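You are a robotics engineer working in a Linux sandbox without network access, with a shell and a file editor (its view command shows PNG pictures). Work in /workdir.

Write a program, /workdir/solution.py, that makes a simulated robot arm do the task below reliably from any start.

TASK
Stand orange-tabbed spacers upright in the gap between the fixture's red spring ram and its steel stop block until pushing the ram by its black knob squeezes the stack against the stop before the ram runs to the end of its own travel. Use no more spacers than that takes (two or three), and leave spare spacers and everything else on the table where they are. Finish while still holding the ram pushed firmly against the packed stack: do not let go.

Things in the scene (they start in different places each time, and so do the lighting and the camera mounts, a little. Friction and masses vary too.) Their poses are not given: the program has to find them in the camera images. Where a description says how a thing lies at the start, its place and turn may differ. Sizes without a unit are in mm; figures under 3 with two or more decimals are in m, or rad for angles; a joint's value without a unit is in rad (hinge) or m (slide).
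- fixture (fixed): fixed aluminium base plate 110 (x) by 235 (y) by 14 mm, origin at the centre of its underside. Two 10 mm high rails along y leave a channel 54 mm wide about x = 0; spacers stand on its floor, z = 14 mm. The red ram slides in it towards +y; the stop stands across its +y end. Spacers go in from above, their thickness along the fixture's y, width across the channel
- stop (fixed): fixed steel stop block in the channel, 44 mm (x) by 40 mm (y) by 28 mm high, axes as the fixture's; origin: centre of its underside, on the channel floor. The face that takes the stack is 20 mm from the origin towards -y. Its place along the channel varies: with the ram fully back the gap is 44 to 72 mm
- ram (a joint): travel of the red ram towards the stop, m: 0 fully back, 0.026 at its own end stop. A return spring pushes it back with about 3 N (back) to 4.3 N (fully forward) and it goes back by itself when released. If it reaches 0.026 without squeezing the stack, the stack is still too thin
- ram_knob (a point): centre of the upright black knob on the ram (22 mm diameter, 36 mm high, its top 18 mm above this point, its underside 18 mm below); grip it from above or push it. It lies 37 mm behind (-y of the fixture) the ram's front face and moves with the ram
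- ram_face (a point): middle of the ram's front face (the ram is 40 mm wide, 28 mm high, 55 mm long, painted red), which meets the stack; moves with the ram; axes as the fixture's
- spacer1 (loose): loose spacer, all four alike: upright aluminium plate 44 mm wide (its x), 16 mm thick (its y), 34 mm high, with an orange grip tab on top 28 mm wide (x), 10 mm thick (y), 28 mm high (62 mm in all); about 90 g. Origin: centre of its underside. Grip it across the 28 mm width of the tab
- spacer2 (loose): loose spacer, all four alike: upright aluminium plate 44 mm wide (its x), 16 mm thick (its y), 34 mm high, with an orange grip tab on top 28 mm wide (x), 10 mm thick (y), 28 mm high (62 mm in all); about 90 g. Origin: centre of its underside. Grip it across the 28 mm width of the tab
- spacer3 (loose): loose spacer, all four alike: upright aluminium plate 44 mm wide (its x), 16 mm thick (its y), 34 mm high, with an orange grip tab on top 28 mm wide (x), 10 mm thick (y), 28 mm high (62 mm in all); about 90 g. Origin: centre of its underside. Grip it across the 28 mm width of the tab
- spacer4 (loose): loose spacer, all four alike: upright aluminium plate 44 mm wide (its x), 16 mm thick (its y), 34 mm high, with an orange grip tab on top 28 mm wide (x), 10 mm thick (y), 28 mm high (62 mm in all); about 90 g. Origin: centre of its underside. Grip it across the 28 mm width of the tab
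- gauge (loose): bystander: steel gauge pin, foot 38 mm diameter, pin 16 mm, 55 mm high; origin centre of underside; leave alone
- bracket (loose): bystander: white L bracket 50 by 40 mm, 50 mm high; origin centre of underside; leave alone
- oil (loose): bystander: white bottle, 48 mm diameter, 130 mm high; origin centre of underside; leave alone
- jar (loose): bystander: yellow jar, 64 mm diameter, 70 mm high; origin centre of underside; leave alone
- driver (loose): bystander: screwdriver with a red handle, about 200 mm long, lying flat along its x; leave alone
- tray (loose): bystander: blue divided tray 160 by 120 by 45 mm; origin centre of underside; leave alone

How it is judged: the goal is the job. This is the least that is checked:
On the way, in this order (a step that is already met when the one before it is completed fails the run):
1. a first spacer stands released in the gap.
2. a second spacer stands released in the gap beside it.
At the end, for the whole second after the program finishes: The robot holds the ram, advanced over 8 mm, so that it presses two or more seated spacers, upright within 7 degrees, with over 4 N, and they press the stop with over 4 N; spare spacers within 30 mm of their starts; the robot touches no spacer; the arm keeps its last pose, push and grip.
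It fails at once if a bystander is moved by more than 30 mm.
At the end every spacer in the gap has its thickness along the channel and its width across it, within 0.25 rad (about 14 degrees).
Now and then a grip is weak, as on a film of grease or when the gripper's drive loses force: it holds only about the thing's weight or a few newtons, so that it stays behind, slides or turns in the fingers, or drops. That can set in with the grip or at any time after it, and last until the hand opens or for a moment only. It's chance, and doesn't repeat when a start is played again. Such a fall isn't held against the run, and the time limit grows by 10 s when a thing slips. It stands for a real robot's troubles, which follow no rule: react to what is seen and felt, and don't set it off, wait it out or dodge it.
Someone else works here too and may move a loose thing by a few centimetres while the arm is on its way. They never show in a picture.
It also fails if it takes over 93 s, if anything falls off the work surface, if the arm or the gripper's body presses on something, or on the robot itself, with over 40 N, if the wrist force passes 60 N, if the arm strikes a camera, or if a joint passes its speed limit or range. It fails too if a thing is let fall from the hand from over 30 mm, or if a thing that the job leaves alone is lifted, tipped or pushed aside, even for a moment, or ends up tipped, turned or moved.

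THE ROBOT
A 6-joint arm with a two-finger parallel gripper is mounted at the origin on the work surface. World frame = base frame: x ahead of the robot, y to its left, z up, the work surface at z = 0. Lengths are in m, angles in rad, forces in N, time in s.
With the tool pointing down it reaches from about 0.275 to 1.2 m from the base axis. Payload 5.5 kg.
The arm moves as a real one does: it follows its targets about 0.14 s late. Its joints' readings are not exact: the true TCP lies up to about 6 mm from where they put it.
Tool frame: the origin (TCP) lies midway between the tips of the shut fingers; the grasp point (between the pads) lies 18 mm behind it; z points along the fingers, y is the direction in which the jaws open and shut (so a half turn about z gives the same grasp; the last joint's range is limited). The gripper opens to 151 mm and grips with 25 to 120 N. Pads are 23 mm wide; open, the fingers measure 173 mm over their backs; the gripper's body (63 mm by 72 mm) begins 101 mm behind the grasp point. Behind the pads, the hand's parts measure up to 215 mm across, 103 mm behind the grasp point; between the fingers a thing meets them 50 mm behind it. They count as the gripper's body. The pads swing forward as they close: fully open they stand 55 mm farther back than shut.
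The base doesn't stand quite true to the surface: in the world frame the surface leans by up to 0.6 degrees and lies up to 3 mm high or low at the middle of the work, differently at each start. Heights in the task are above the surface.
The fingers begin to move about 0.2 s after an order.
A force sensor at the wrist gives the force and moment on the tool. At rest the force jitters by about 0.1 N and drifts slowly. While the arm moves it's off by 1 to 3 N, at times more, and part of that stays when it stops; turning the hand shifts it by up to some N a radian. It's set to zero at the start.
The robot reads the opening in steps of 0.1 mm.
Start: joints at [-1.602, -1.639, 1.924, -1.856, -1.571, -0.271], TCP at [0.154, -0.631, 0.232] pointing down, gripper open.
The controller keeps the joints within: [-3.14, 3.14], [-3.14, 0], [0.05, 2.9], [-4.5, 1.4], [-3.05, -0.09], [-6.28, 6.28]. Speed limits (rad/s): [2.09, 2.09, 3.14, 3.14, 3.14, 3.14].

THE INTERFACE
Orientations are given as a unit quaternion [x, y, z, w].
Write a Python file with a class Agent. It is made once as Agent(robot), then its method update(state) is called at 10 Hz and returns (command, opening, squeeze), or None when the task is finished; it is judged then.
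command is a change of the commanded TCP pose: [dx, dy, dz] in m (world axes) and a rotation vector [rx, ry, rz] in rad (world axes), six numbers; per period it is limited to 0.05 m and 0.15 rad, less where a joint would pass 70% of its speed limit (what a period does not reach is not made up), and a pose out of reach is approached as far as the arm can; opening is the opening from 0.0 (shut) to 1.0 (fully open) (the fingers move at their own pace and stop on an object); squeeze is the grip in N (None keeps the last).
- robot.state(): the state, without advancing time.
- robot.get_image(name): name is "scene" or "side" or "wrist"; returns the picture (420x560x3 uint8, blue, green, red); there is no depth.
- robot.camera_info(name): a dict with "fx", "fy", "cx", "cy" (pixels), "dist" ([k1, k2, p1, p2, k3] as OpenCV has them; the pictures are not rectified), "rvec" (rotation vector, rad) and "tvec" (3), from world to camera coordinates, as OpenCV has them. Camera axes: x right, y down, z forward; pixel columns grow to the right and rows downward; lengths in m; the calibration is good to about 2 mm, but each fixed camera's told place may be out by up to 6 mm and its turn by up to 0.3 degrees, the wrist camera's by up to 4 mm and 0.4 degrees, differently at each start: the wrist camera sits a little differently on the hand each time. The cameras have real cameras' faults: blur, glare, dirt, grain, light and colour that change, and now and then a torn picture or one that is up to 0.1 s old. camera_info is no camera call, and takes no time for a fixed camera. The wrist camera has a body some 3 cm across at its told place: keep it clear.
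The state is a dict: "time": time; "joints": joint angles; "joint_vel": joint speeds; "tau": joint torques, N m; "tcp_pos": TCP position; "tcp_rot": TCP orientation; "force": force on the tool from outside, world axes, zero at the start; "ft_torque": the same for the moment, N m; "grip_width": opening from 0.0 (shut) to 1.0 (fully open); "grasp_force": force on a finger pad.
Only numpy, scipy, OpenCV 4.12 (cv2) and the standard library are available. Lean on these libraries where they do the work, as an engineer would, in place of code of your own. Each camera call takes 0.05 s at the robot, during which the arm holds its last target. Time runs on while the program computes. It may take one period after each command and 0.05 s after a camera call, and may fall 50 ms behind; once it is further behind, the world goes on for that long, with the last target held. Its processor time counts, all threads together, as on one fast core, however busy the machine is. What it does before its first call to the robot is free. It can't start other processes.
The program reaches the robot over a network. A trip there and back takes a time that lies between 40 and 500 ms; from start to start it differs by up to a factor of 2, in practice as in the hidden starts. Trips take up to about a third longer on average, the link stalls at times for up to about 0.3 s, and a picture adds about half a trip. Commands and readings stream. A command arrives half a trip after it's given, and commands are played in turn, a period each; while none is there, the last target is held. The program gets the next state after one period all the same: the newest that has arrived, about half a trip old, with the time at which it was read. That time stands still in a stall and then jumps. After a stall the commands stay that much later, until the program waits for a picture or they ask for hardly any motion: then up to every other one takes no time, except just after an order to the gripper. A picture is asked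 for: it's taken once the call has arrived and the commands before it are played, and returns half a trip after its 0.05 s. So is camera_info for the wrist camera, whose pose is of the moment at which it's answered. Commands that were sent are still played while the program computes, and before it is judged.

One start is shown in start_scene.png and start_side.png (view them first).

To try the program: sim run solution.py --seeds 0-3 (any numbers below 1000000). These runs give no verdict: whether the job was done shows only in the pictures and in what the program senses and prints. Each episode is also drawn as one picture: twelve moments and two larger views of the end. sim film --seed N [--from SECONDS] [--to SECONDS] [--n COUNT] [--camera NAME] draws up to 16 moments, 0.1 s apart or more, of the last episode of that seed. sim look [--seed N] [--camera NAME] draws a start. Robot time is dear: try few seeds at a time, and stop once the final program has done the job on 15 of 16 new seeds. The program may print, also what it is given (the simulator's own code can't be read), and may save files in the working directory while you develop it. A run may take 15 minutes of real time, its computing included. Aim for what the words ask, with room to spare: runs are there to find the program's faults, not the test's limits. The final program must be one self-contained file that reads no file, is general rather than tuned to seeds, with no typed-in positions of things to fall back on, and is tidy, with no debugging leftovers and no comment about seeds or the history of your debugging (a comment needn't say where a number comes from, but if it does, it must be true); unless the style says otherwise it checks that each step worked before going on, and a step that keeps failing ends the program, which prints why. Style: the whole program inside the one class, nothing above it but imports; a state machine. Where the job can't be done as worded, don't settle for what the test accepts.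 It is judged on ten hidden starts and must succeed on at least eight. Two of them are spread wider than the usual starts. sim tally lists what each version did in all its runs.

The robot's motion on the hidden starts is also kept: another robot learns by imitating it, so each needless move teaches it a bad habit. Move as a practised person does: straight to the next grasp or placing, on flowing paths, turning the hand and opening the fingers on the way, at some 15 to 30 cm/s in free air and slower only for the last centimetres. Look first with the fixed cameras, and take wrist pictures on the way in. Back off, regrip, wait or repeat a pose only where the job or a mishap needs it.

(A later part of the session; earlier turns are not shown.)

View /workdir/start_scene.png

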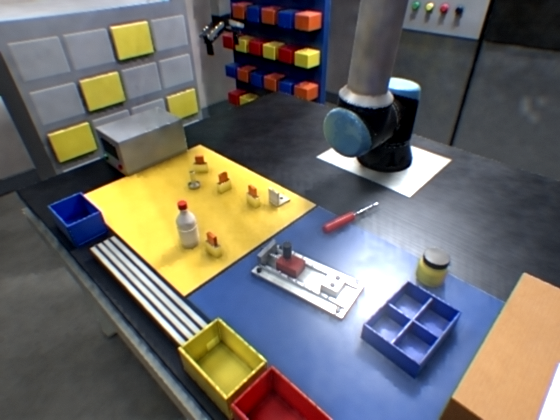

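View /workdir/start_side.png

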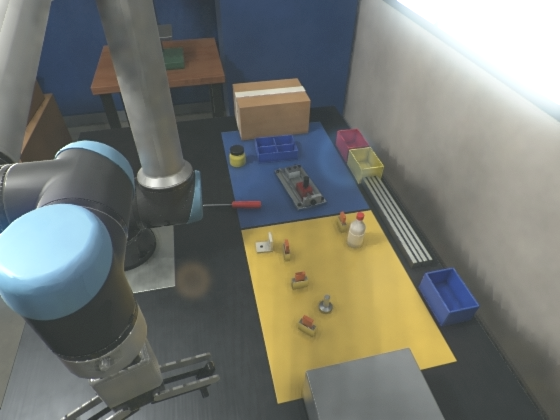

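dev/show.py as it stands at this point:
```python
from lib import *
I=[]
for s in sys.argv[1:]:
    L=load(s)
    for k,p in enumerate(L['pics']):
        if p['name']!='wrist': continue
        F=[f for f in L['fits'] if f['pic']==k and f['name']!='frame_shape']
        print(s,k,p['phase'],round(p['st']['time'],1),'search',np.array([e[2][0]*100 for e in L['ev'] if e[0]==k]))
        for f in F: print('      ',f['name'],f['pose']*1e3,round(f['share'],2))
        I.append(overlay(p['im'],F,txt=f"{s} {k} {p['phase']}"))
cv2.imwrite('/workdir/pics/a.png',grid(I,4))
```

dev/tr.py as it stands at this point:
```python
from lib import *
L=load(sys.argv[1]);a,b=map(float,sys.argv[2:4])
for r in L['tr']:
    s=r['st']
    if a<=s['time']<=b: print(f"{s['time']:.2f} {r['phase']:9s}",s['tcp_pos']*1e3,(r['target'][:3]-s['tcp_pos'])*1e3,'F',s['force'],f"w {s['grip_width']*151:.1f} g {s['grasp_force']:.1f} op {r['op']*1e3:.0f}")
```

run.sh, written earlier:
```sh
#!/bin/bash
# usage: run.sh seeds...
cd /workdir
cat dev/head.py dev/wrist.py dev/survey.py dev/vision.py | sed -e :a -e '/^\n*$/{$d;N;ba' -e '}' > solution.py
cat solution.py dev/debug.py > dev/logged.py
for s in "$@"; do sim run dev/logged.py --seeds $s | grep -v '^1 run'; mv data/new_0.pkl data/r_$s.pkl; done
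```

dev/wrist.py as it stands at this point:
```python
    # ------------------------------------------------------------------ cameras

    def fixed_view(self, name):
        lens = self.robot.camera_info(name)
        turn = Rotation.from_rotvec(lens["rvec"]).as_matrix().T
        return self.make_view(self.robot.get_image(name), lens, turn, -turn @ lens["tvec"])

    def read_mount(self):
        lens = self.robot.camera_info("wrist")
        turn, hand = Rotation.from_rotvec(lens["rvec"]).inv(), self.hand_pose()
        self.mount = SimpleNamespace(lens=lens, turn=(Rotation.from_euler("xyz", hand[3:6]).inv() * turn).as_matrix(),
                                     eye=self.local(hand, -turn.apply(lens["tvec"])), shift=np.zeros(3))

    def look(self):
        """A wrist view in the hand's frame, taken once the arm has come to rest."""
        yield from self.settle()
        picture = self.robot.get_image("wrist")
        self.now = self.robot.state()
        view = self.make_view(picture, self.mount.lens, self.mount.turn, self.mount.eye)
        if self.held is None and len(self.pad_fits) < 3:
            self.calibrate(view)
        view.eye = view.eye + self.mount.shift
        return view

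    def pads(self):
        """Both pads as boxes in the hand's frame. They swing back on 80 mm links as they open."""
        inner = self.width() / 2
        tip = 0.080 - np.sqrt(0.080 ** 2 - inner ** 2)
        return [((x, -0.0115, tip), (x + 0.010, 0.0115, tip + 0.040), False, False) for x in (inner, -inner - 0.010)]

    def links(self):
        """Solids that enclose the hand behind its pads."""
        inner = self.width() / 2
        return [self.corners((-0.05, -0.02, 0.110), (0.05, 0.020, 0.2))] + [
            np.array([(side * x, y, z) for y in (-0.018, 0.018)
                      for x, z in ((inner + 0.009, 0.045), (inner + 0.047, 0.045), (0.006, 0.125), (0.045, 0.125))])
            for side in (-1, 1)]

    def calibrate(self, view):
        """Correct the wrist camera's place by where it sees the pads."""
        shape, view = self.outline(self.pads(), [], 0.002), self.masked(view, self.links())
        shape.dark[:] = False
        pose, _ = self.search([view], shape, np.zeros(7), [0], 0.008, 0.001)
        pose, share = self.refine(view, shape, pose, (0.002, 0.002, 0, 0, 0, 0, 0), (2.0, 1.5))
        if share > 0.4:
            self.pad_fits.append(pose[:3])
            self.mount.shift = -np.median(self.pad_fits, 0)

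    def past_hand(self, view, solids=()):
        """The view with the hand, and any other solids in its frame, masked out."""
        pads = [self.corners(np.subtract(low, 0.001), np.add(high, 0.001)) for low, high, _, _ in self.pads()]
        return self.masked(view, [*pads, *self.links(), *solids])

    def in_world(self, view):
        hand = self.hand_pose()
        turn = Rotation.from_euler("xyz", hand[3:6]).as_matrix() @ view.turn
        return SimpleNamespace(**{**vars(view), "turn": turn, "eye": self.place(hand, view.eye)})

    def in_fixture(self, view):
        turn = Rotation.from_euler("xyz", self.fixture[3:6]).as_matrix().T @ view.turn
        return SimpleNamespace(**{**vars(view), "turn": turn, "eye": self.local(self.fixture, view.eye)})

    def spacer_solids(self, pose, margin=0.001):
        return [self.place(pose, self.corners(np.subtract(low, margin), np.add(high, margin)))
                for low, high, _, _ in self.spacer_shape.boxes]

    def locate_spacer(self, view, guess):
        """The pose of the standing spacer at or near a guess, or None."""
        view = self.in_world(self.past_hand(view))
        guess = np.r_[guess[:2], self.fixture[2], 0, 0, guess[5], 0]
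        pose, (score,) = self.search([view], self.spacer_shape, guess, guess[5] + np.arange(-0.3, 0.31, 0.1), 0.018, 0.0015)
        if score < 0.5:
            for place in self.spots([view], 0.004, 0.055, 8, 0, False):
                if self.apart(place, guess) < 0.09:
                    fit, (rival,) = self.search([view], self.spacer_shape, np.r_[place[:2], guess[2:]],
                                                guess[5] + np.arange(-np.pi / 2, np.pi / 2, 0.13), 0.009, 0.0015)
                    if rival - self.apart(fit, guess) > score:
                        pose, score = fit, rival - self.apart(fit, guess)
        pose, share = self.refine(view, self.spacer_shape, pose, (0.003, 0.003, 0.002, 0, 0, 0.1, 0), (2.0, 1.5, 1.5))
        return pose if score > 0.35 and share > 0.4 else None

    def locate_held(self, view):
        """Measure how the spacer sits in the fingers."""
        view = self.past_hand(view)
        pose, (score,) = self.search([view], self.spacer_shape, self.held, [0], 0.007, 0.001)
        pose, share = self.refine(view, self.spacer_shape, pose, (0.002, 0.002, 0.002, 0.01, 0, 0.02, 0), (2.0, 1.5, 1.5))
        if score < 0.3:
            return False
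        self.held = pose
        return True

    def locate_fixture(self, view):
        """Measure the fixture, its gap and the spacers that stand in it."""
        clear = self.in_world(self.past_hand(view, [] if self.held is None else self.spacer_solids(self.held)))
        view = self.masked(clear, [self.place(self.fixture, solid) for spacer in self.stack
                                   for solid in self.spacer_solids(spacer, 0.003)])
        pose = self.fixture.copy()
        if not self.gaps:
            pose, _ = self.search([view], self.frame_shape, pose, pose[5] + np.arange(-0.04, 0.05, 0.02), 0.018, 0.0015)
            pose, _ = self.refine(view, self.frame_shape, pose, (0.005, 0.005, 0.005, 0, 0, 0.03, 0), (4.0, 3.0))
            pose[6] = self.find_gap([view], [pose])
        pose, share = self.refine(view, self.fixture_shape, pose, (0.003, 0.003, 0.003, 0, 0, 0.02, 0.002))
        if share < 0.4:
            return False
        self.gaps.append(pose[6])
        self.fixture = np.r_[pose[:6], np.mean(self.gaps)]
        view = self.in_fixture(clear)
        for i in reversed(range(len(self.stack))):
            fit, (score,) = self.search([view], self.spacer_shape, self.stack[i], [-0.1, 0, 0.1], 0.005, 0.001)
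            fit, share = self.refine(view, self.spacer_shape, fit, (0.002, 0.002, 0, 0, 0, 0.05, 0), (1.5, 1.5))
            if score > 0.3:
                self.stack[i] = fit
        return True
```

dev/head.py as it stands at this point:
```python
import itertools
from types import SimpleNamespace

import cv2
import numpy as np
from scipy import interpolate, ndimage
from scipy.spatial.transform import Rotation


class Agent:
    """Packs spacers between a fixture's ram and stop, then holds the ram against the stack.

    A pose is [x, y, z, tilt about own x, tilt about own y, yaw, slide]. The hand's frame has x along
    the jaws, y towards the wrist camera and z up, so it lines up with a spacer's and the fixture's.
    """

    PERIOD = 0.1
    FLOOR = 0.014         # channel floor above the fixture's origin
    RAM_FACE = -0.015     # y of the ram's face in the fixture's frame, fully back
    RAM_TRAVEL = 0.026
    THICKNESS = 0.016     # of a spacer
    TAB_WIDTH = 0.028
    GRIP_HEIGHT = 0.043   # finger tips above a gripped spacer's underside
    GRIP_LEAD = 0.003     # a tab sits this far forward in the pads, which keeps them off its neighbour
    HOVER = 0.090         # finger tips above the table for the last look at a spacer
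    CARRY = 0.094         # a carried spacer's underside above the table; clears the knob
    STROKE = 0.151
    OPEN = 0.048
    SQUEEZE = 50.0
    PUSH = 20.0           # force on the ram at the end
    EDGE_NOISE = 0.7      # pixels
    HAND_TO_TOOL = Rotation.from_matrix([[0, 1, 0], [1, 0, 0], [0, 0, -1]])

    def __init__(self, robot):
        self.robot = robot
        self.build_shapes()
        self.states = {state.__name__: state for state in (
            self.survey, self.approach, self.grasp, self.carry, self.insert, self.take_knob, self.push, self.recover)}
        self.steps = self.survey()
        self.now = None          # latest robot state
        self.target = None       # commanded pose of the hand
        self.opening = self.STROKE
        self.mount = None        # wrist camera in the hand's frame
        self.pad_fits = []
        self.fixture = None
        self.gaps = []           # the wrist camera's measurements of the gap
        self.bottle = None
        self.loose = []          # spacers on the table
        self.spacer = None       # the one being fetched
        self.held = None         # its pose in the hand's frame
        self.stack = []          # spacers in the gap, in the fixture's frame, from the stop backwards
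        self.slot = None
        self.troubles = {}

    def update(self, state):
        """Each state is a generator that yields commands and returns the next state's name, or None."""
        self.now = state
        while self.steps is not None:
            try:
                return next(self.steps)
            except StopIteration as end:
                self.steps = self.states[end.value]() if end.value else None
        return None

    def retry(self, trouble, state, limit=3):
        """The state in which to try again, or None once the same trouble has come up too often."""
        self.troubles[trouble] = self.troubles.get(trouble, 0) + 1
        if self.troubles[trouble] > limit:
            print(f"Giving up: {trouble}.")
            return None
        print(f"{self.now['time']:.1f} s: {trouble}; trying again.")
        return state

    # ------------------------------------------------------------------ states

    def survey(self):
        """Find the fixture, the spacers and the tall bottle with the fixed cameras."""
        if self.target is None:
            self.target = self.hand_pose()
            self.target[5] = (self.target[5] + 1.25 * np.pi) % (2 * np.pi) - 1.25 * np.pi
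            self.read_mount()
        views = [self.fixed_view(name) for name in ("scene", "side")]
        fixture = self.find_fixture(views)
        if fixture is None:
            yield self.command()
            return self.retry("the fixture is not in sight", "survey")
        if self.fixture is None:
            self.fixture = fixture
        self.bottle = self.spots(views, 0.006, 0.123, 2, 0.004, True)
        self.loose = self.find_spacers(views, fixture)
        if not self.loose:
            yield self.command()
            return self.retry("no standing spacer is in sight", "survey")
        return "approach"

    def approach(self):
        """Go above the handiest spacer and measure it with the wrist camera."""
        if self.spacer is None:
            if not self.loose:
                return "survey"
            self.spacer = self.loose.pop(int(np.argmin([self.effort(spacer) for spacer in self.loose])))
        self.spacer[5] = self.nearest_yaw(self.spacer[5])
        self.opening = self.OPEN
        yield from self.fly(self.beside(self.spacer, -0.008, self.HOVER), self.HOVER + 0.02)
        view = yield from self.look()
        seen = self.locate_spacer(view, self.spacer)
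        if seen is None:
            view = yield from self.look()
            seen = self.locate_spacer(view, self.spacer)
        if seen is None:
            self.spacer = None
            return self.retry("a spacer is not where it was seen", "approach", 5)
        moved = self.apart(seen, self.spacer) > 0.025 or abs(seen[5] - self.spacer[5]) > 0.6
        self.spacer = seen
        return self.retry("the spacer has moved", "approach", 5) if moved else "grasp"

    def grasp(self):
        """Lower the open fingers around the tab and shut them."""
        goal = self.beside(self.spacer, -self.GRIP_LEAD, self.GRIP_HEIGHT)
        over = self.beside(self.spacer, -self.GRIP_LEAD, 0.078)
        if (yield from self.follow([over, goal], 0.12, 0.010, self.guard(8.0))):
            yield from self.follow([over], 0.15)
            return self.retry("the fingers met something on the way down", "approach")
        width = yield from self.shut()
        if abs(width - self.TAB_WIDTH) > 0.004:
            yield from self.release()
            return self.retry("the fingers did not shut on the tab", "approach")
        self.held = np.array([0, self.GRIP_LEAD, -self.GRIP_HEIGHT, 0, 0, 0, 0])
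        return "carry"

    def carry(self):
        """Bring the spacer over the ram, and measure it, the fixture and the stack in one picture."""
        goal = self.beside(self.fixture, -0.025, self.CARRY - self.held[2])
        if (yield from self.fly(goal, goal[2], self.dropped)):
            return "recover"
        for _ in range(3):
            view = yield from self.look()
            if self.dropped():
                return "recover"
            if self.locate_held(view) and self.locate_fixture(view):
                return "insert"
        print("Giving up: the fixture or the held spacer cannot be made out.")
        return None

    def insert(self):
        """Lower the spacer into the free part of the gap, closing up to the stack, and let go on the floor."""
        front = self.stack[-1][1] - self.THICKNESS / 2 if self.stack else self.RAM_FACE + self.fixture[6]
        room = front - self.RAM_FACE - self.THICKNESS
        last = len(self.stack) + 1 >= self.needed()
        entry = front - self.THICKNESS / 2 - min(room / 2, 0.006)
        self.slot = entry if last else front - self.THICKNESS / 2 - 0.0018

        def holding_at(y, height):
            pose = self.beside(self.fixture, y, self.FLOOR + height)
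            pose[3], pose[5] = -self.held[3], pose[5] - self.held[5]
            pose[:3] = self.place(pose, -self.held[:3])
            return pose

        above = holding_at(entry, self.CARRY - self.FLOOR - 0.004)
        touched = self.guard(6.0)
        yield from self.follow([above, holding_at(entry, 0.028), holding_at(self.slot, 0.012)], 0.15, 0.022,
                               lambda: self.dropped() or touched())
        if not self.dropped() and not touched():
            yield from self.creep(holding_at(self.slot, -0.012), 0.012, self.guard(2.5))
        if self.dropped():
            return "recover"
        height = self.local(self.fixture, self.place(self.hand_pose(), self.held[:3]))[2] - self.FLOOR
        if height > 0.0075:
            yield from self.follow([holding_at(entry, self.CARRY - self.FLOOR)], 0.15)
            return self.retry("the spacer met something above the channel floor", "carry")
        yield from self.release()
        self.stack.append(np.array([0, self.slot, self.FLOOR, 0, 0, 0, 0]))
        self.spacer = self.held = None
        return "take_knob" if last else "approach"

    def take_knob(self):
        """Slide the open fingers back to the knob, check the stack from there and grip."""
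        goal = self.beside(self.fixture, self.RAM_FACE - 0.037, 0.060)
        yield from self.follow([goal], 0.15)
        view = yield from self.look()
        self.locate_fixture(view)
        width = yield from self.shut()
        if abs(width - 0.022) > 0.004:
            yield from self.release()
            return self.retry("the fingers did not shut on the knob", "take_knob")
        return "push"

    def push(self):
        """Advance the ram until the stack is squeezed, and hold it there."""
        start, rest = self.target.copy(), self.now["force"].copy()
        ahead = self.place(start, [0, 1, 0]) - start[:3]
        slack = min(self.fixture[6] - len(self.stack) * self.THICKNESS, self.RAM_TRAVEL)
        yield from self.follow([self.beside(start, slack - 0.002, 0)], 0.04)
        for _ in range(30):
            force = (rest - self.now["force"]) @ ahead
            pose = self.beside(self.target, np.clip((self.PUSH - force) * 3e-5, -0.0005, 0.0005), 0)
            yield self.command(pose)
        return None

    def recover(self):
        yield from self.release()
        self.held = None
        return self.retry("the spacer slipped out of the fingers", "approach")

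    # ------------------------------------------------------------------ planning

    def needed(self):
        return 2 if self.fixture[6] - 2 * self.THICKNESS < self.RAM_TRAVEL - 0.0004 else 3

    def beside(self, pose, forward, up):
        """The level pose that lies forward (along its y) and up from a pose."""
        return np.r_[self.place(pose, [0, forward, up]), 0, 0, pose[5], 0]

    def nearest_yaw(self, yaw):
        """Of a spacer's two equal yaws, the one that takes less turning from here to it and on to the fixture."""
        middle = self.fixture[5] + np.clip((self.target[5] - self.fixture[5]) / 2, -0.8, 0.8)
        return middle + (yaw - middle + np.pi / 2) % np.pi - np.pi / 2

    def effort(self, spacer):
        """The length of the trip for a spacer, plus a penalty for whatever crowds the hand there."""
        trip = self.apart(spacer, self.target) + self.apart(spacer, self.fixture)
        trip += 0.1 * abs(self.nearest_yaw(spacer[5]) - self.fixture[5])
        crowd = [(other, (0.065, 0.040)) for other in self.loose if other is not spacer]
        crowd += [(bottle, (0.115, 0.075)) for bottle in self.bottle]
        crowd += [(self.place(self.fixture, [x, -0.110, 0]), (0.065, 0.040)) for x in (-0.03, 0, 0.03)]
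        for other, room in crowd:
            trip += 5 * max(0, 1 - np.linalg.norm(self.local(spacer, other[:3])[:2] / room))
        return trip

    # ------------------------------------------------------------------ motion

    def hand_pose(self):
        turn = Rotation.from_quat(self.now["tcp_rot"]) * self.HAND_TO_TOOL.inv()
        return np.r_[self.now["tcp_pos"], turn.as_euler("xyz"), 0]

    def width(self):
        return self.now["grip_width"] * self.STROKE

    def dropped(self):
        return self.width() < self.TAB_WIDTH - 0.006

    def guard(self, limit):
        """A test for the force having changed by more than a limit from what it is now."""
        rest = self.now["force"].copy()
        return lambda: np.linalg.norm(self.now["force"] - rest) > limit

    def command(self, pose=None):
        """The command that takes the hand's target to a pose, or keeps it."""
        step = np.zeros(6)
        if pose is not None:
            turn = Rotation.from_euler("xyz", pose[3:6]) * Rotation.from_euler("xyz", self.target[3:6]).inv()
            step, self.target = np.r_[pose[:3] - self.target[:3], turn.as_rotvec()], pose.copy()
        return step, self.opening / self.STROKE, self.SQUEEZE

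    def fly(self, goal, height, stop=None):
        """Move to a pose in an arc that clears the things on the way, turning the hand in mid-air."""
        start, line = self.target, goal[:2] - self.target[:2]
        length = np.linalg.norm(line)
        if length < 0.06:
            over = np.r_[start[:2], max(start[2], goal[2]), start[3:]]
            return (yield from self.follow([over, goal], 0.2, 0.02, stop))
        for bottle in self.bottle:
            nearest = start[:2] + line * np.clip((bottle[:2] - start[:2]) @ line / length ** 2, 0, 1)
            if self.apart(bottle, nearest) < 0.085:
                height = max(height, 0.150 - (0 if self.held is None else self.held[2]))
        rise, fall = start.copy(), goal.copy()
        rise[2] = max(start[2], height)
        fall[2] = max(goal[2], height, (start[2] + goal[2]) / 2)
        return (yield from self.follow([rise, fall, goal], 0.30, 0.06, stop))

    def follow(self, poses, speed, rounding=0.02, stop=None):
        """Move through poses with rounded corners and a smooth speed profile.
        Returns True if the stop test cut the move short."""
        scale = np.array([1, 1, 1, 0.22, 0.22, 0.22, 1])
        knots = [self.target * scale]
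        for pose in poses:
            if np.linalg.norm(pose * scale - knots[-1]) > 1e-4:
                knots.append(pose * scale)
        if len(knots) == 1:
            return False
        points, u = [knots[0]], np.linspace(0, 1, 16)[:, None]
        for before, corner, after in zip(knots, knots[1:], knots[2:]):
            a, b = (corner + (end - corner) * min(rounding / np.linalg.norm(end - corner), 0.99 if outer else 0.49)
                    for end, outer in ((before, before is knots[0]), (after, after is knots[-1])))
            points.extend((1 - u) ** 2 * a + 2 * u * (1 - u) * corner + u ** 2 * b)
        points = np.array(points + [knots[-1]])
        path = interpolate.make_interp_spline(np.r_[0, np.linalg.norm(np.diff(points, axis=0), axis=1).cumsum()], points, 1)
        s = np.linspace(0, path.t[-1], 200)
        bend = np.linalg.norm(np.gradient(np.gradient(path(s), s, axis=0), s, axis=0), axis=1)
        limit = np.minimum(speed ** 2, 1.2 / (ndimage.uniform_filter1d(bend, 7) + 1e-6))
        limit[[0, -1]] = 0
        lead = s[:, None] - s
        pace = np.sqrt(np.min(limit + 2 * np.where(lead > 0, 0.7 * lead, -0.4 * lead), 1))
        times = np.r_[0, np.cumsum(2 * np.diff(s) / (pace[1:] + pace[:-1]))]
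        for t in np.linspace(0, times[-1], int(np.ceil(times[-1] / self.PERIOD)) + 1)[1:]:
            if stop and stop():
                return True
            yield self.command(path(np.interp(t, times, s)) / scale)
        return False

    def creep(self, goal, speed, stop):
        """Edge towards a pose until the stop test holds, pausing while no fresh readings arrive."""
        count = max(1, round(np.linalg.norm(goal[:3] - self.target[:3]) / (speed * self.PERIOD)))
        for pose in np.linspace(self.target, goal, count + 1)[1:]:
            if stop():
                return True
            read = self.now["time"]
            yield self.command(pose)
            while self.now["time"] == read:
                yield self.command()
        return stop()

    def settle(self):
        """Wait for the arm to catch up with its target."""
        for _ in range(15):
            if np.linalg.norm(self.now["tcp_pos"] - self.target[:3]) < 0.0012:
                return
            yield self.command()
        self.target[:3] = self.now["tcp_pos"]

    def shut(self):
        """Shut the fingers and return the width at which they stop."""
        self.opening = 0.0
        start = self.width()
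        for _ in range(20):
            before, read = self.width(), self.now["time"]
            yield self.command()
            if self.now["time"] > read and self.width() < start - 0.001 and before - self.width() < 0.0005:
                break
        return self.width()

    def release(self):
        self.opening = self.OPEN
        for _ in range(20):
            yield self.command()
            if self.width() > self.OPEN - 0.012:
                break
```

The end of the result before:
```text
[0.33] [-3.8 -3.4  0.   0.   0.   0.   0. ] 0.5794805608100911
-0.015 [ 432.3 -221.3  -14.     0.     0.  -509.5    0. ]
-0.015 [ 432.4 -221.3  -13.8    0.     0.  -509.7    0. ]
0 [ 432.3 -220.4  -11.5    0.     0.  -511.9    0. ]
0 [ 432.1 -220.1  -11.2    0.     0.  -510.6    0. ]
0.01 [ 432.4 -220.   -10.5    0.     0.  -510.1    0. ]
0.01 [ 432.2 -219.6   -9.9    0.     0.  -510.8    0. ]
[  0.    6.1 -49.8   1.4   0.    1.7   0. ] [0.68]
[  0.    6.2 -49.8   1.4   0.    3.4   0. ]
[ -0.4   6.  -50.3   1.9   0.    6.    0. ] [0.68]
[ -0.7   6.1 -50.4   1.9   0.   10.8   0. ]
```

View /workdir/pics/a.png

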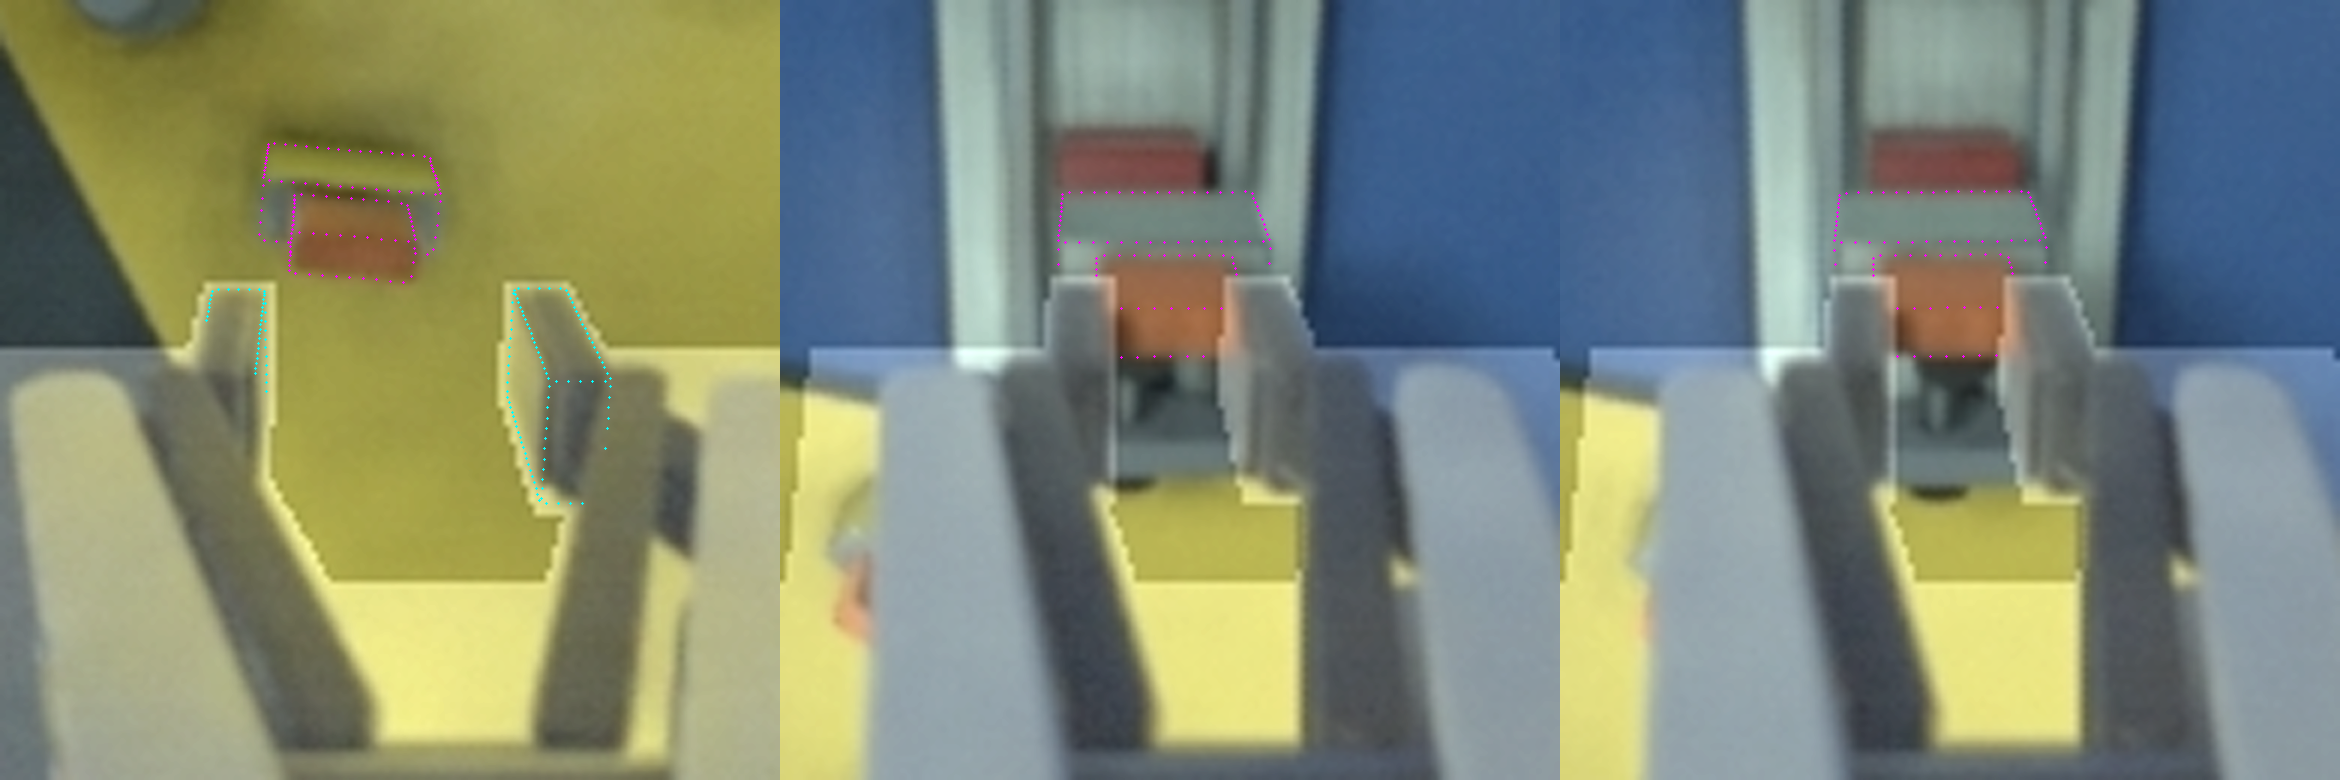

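```bash
cd /workdir/dev; python3 - <<'E'
s=open('wrist.py').read()
s=s.replace("(0.003, 0.003, 0.002, 0, 0, 0.1, 0), (2.0, 1.5, 1.5))","(0.005, 0.005, 0.004 if self.gaps else 0.008, 0, 0, 0.1, 0), (2.0, 1.5, 1.5, 1.5))")
s=s.replace("(0.002, 0.002, 0.002, 0.01, 0, 0.02, 0)","(0.001, 0.003, 0.003, 0.01, 0, 0.02, 0)")
s=s.replace("        shape.dark[:] = False\n","")
s=s.replace("if share > 0.4:\n            self.pad","if share > 0.3:\n            self.pad")
open('wrist.py','w').write(s)
s=open('head.py').read()
s=s.replace("holding_at(self.slot, 0.012)], 0.15, 0.022,\n                               lambda: self.dropped() or touched())","holding_at(self.slot, 0.006)], 0.15, 0.022,\n                               lambda: self.dropped() or touched(), 0.012)")
s=s.replace("rounding=0.02, stop=None):","rounding=0.02, stop=None, final=0.0):").replace("limit[[0, -1]] = 0","limit[[0, -1]] = 0, final ** 2")
s=s.replace("""        if self.dropped():
            return "recover"
        height""","""        yield self.command(np.r_[self.target[:2], max(self.target[2], self.now["tcp_pos"][2]), self.target[3:]])
        if self.dropped():
            return "recover"
        height""")
s=s.replace("abs(width - self.TAB_WIDTH) > 0.004","not -0.007 < width - self.TAB_WIDTH < 0.003").replace("abs(width - 0.022) > 0.004","not 0.014 < width < 0.025").replace("self.TAB_WIDTH - 0.006","self.TAB_WIDTH - 0.009")
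open('head.py','w').write(s)
E
./run.sh 1 0 2; python3 show.py 1 0 2;python3 tr.py 1 18 40
```

View /workdir/pics/a.png

```text
seed 1: ran (25.32 s, 0.66 s of it while the program computed)
  peaks (forces smoothed over 0.04 s; joint_speed as a share of its limit): {'wrist_N': 31.91, 'joint_speed': 0.27}
  printed:
    END 23.9 gaps [54.5 54.3 54.4] n 2 F [  9.8 -15.1  -2.8]
seed 1 drawn, picture: /workdir/pics/film_16_1.png
seed 0: ran (34.74 s, 0.53 s of it while the program computed)
  peaks (forces smoothed over 0.04 s; joint_speed as a share of its limit): {'wrist_N': 31.21, 'joint_speed': 0.41}
  printed:
    END 33.3 gaps [69.5 69.4 69.2 68.9] n 3 F [ -1.2 -21.4   9.4]
seed 0 drawn, picture: /workdir/pics/film_17_0.png
seed 2: ran (27.32 s, 0.94 s of it while the program computed)
  peaks (forces smoothed over 0.04 s; joint_speed as a share of its limit): {'wrist_N': 51.71, 'joint_speed': 0.37}; upsets: ['spacer1 was moved 19 mm at 3.9 s']
  printed:
    END 25.9 gaps [46.8 46.8 47. ] n 2 F [-16.  -19.4  25.9]
seed 2 drawn, picture: /workdir/pics/film_18_2.png
1 2 approach 4.5 search [33.  64.5]
       pads [-3.9 -3.4  0.   0.   0.   0.   0. ] 0.58
       spacer_shape [ 432.6 -219.1   -7.9    0.     0.  -511.2    0. ] 0.75
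1 3 carry 8.6 search [63.7 64.2]
       spacer_shape [ -0.5   3.5 -41.9   1.2   0.   -3.    0. ] 0.7
       fixture_shape [593.  128.3  -8.4   0.    0.  217.   54.5] 0.83
1 4 approach 13.0 search [32.4 67.4]
       pads [-3.7 -3.2  0.   0.   0.   0.   0. ] 0.63
       spacer_shape [ 554.4  -45.5   -7.9    0.     0.  -567.3    0. ] 0.88
1 5 carry 16.5 search [62.  76.1]
       spacer_shape [ -1.8   2.9 -42.8   0.8   0.   -1.3   0. ] 0.63
       fixture_shape [593.  128.   -8.5   0.    0.  217.9  54.3] 0.86
       spacer_shape [ 0.7 30.4 14.   0.   0.  -4.2  0. ] 0.6
1 6 take_knob 19.7 search [23.4 73.8 79.6]
       pads [-3.9 -3.6  0.   0.   0.   0.   0. ] 0.54
       fixture_shape [593.4 128.2  -7.8   0.    0.  217.6  54.4] 0.78
       spacer_shape [  2.1   8.9  14.    0.    0.  -14.9   0. ] 0.8
       spacer_shape [ 0.8 29.2 14.   0.   0.   9.   0. ] 0.62
0 2 approach 4.8 search [34.2 56.4]
       pads [-0.5 -4.2  0.   0.   0.   0.   0. ] 0.7
       spacer_shape [ 436.1  -70.8   -1.8    0.     0.  -239.8    0. ] 0.76
0 3 carry 8.5 search [59.5 68.7]
       spacer_shape [  5.1   3.  -41.9   9.1   0.   -2.    0. ] 0.62
       fixture_shape [ 671.1  117.8   -0.3    0.     0.  -250.4   69.5] 0.84
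0 4 approach 12.7 search [34.9 60.1]
       pads [-0.2 -4.   0.   0.   0.   0.   0. ] 0.67
       spacer_shape [ 586.8 -104.9   -2.6    0.     0.   105.7    0. ] 0.67
0 5 carry 16.3 search [60.6 71.4]
       spacer_shape [  0.8   2.6 -42.9   4.7   0.   -3.4   0. ] 0.7
       fixture_shape [ 671.   117.9   -0.6    0.     0.  -250.8   69.4] 0.81
       spacer_shape [ 2.9 44.3 14.   0.   0.  34.6  0. ] 0.65
0 6 approach 21.1 search [35.3 64.1]
       pads [-0.2 -3.8  0.   0.   0.   0.   0. ] 0.71
       spacer_shape [ 595.3 -168.7   -1.6    0.     0.  1133.1    0. ] 0.65
0 7 carry 25.5 search [61.  55.5 60.2]
       spacer_shape [  0.7   2.3 -42.8   6.3   0.   -2.7   0. ] 0.77
       fixture_shape [ 670.8  117.8   -0.6    0.     0.  -250.9   69.2] 0.81
       spacer_shape [-0.6 27.  14.   0.   0.  33.4  0. ] 0.6
       spacer_shape [ 2.8 44.  14.   0.   0.  53.8  0. ] 0.62
0 8 take_knob 29.1 search [53.3 68.2 72.5]
       fixture_shape [ 671.8  118.2   -1.7    0.     0.  -251.7   68.9] 0.72
       spacer_shape [ -0.3   4.   14.    0.    0.  -20.5   0. ] 0.79
       spacer_shape [-0.1 26.1 14.   0.   0.   3.5  0. ] 0.44
       spacer_shape [  2.8  44.6  14.    0.    0.  -11.3   0. ] 0.73
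2 2 approach 4.9 search [27.6 60.8]
       pads [-0.1 -4.2  0.   0.   0.   0.   0. ] 0.57
       spacer_shape [ 521.9 -143.6   -6.2    0.     0.  -778.1    0. ] 0.63
2 3 carry 9.1 search [64.7 59.2]
       spacer_shape [  4.    3.  -42.8  -3.4   0.   -0.    0. ] 0.63
       fixture_shape [ 467.6  261.5   -8.8    0.     0.  -163.9   46.8] 0.88
2 4 approach 14.1 search [33.8 59.1]
       pads [-0.3 -4.9  0.   0.   0.   0.   0. ] 0.6
       spacer_shape [ 699.2  -55.1   -5.9    0.     0.  1151.2    0. ] 0.73
2 5 carry 18.6 search [64.9 71.8]
       spacer_shape [  0.7   3.2 -42.9  -1.6   0.    5.6   0. ] 0.87
       fixture_shape [ 467.9  261.9   -9.     0.     0.  -164.7   46.8] 0.86
       spacer_shape [ -3.7  20.9  14.    0.    0.  -17.    0. ] 0.75
2 6 take_knob 21.9 search [26.  68.4 73.9]
       pads [-0. -5.  0.  0.  0.  0.  0.] 0.66
       fixture_shape [ 468.   262.4   -7.7    0.     0.  -164.1   47. ] 0.83
       spacer_shape [ 0.2 -2.6 14.   0.   0.  28.5  0. ] 0.79
       spacer_shape [ -3.4  21.2  14.    0.    0.  -11.    0. ] 0.67
18.04 insert    [593.4 133.8  49.4] [ 0.1 -0.  -3.6] F [-0.7  1.2 -0.8] w 25.4 g 50.3 op 0
18.13 insert    [594.1 133.8  49. ] [-0.6  0.1  0. ] F [-3.2  0.8 17. ] w 25.4 g 52.6 op 0
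18.24 insert    [595.2 133.7  48.7] [-1.7  0.1  0.3] F [-5.5  0.7 32.9] w 25.5 g 54.6 op 48
18.33 insert    [595.4 133.7  48.9] [-1.9  0.1  0.1] F [-2.1  1.3 21. ] w 25.4 g 53.2 op 48
18.43 insert    [594.5 133.8  49.2] [-1.   0.  -0.2] F [0.  0.9 4.8] w 25.4 g 51.0 op 48
18.54 insert    [593.9 133.8  49.1] [-0.4  0.  -0.2] F [-0.9  1.   0. ] w 29.2 g 0.0 op 48
18.63 take_knob [593.6 133.8  49. ] [ 0.6 -3.2  0.1] F [-0.5  1.1  0. ] w 43.7 g 0.0 op 48
18.73 take_knob [593.5 133.8  48.9] [  2.4 -12.9   0.6] F [-0.4  0.8 -0. ] w 48.0 g 0.0 op 48
18.83 take_knob [593.7 133.1  49. ] [  5.  -26.3   1.2] F [-0.9  1.5  0.1] w 48.0 g 0.0 op 48
18.93 take_knob [594.4 129.3  49.1] [  6.7 -35.5   1.6] F [-0.7  1.5  0.3] w 48.0 g 0.0 op 48
19.03 take_knob [596.1 120.6  49.5] [  6.8 -36.    1.6] F [-1.1  1.8  0.2] w 48.0 g 0.0 op 48
19.14 take_knob [598.6 107.3  50.1] [  5.2 -28.2   1.2] F [-0.7  0.5 -0.2] w 48.0 g 0.0 op 48
19.24 take_knob [600.9  95.4  50.7] [  3.3 -18.1   0.8] F [-0.   0.7  0.2] w 48.0 g 0.0 op 48
19.33 take_knob [602.5  86.9  51. ] [ 1.7 -9.6  0.4] F [-0.5  0.3  0.2] w 48.0 g 0.0 op 48
19.43 take_knob [603.6  80.9  51.3] [ 0.6 -3.7  0.2] F [-0.5  0.4  0. ] w 48.0 g 0.0 op 48
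19.53 take_knob [604.1  78.2  51.4] [ 0.2 -1.   0. ] F [-0.4  0.4 -0. ] w 48.0 g 0.0 op 0
19.84 take_knob [604.2  77.2  51.5] [ 0. -0.  0.] F [-0.7  0.9  0.1] w 48.0 g 0.0 op 0
19.94 take_knob [604.2  77.2  51.5] [-0. -0.  0.] F [-0.7  1.  -0.1] w 48.0 g 0.0 op 0
20.05 take_knob [604.2  77.2  51.5] [-0.  0. -0.] F [-0.8  1.  -0.1] w 42.9 g 0.0 op 0
20.14 take_knob [604.2  77.2  51.5] [ 0. -0.  0.] F [-0.8  0.9 -0.1] w 28.4 g 0.0 op 0
20.25 take_knob [605.2  77.4  52.1] [-1.  -0.1 -0.6] F [5.6 4.5 2.8] w 18.6 g 50.7 op 0
20.34 push      [605.2  77.4  52.1] [-1.6  2.6 -0.6] F [5.5 4.4 2.5] w 18.6 g 50.6 op 0
20.44 push      [605.2  77.4  52.1] [-2.4  6.4 -0.6] F [5.5 4.3 2.6] w 18.6 g 50.6 op 0
20.55 push      [605.1  77.9  52.1] [-3.1  9.7 -0.7] F [ 7.1 -1.6  0.2] w 18.6 g 50.3 op 0
20.65 push      [604.6  80.2  52.1] [-3.5 11.2 -0.7] F [ 6.9 -1.8  0.5] w 18.6 g 50.2 op 0
20.75 push      [603.9  83.5  52.1] [-3.6 11.8 -0.7] F [ 6.8 -2.1  0.6] w 18.6 g 50.2 op 0
20.84 push      [603.1  86.8  52.1] [-3.3 10.4 -0.7] F [ 6.8 -2.3  0.9] w 18.6 g 50.3 op 0
20.94 push      [602.3  90.5  52.1] [-2.5  7.  -0.7] F [ 6.6 -2.3  0.9] w 18.6 g 50.3 op 0
21.05 push      [601.5  94.2  52.1] [-1.8  3.8 -0.7] F [ 6.6 -2.2  1.2] w 18.6 g 50.3 op 0
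21.14 push      [601.1  96.   52.1] [-1.5  2.3 -0.7] F [ 6.5 -2.1  1. ] w 18.6 g 50.3 op 0
21.24 push      [600.9  96.9  52.1] [-1.4  1.8 -0.7] F [ 6.7 -2.3  1.3] w 18.6 g 50.3 op 0
21.35 push      [600.7  97.5  52.1] [-1.3  1.6 -0.7] F [ 6.4 -2.1  1.3] w 18.6 g 50.3 op 0
21.45 push      [600.6  97.9  52.1] [-1.3  1.6 -0.7] F [ 6.4 -2.2  1.5] w 18.6 g 50.3 op 0
21.54 push      [600.6  98.2  52.1] [-1.3  1.7 -0.7] F [ 6.4 -2.2  1.5] w 18.6 g 50.3 op 0
21.65 push      [600.5  98.7  52.1] [-1.3  1.6 -0.7] F [ 6.3 -2.1  1.6] w 18.6 g 50.3 op 0
21.74 push      [600.4  99.   52.1] [-1.3  1.7 -0.7] F [ 6.1 -2.3  1.6] w 18.6 g 50.3 op 0
21.85 push      [600.3  99.4  52.1] [-1.3  1.6 -0.7] F [ 6.4 -2.3  1.7] w 18.6 g 50.3 op 0
21.94 push      [600.2  99.8  52.1] [-1.3  1.6 -0.7] F [ 6.2 -2.4  1.6] w 18.6 g 50.3 op 0
22.04 push      [600.1 100.2  52.1] [-1.3  1.6 -0.7] F [ 6.4 -2.4  1.5] w 18.6 g 50.3 op 0
22.15 push      [600.  100.6  52.1] [-1.3  1.6 -0.7] F [ 6.2 -2.5  1.6] w 18.6 g 50.3 op 0
22.24 push      [600.  100.9  52.2] [-1.3  1.6 -0.7] F [ 6.9 -4.7  0.9] w 18.6 g 50.3 op 0
22.34 push      [600.  101.   52.2] [-1.4  1.8 -0.7] F [ 7.9 -8.  -0.5] w 18.6 g 50.1 op 0
22.44 push      [599.9 101.1  52.2] [-1.4  1.8 -0.7] F [  8.8 -11.2  -1.6] w 18.6 g 50.0 op 0
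22.55 push      [599.9 101.1  52.2] [-1.4  1.8 -0.7] F [  9.4 -14.   -2.6] w 18.6 g 49.9 op 0
22.65 push      [599.9 101.2  52.2] [-1.4  1.7 -0.7] F [  9.7 -15.7  -3.3] w 18.6 g 50.0 op 0
22.74 push      [599.9 101.2  52.2] [-1.3  1.7 -0.8] F [ 10.  -16.5  -3.5] w 18.6 g 50.0 op 0
22.84 push      [599.9 101.2  52.2] [-1.3  1.6 -0.8] F [ 10.1 -16.6  -3.4] w 18.6 g 50.0 op 0
22.95 push      [599.9 101.2  52.2] [-1.3  1.6 -0.7] F [ 10.1 -16.4  -3.4] w 18.6 g 50.0 op 0
23.05 push      [599.9 101.1  52.2] [-1.3  1.6 -0.7] F [ 10.  -16.3  -3.5] w 18.6 g 50.0 op 0
23.15 push      [599.9 101.1  52.2] [-1.3  1.6 -0.7] F [  9.7 -16.4  -3.2] w 18.6 g 50.0 op 0
23.23 push      [599.9 101.1  52.2] [-1.3  1.6 -0.7] F [ 10.  -16.4  -3.2] w 18.6 g 50.0 op 0
23.34 push      [599.9 101.1  52.2] [-1.3  1.6 -0.8] F [  9.7 -16.1  -3.1] w 18.6 g 50.0 op 0
23.45 push      [599.9 101.1  52.2] [-1.3  1.6 -0.7] F [  9.7 -15.6  -2.9] w 18.6 g 50.0 op 0
23.55 push      [599.9 101.1  52.2] [-1.3  1.6 -0.7] F [  9.7 -15.4  -2.8] w 18.6 g 50.0 op 0
23.65 push      [599.9 101.1  52.2] [-1.3  1.6 -0.7] F [  9.5 -15.3  -2.9] w 18.6 g 50.0 op 0
23.75 push      [599.9 101.1  52.2] [-1.3  1.6 -0.7] F [  9.6 -15.1  -2.8] w 18.6 g 50.0 op 0
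23.85 push      [599.9 101.   52.2] [-1.3  1.6 -0.7] F [  9.6 -15.2  -2.7] w 18.6 g 50.0 op 0
23.94 end       [599.9 101.   52.2] [-1.3  1.6 -0.7] F [  9.8 -15.1  -2.8] w 18.6 g 50.0 op 0
```

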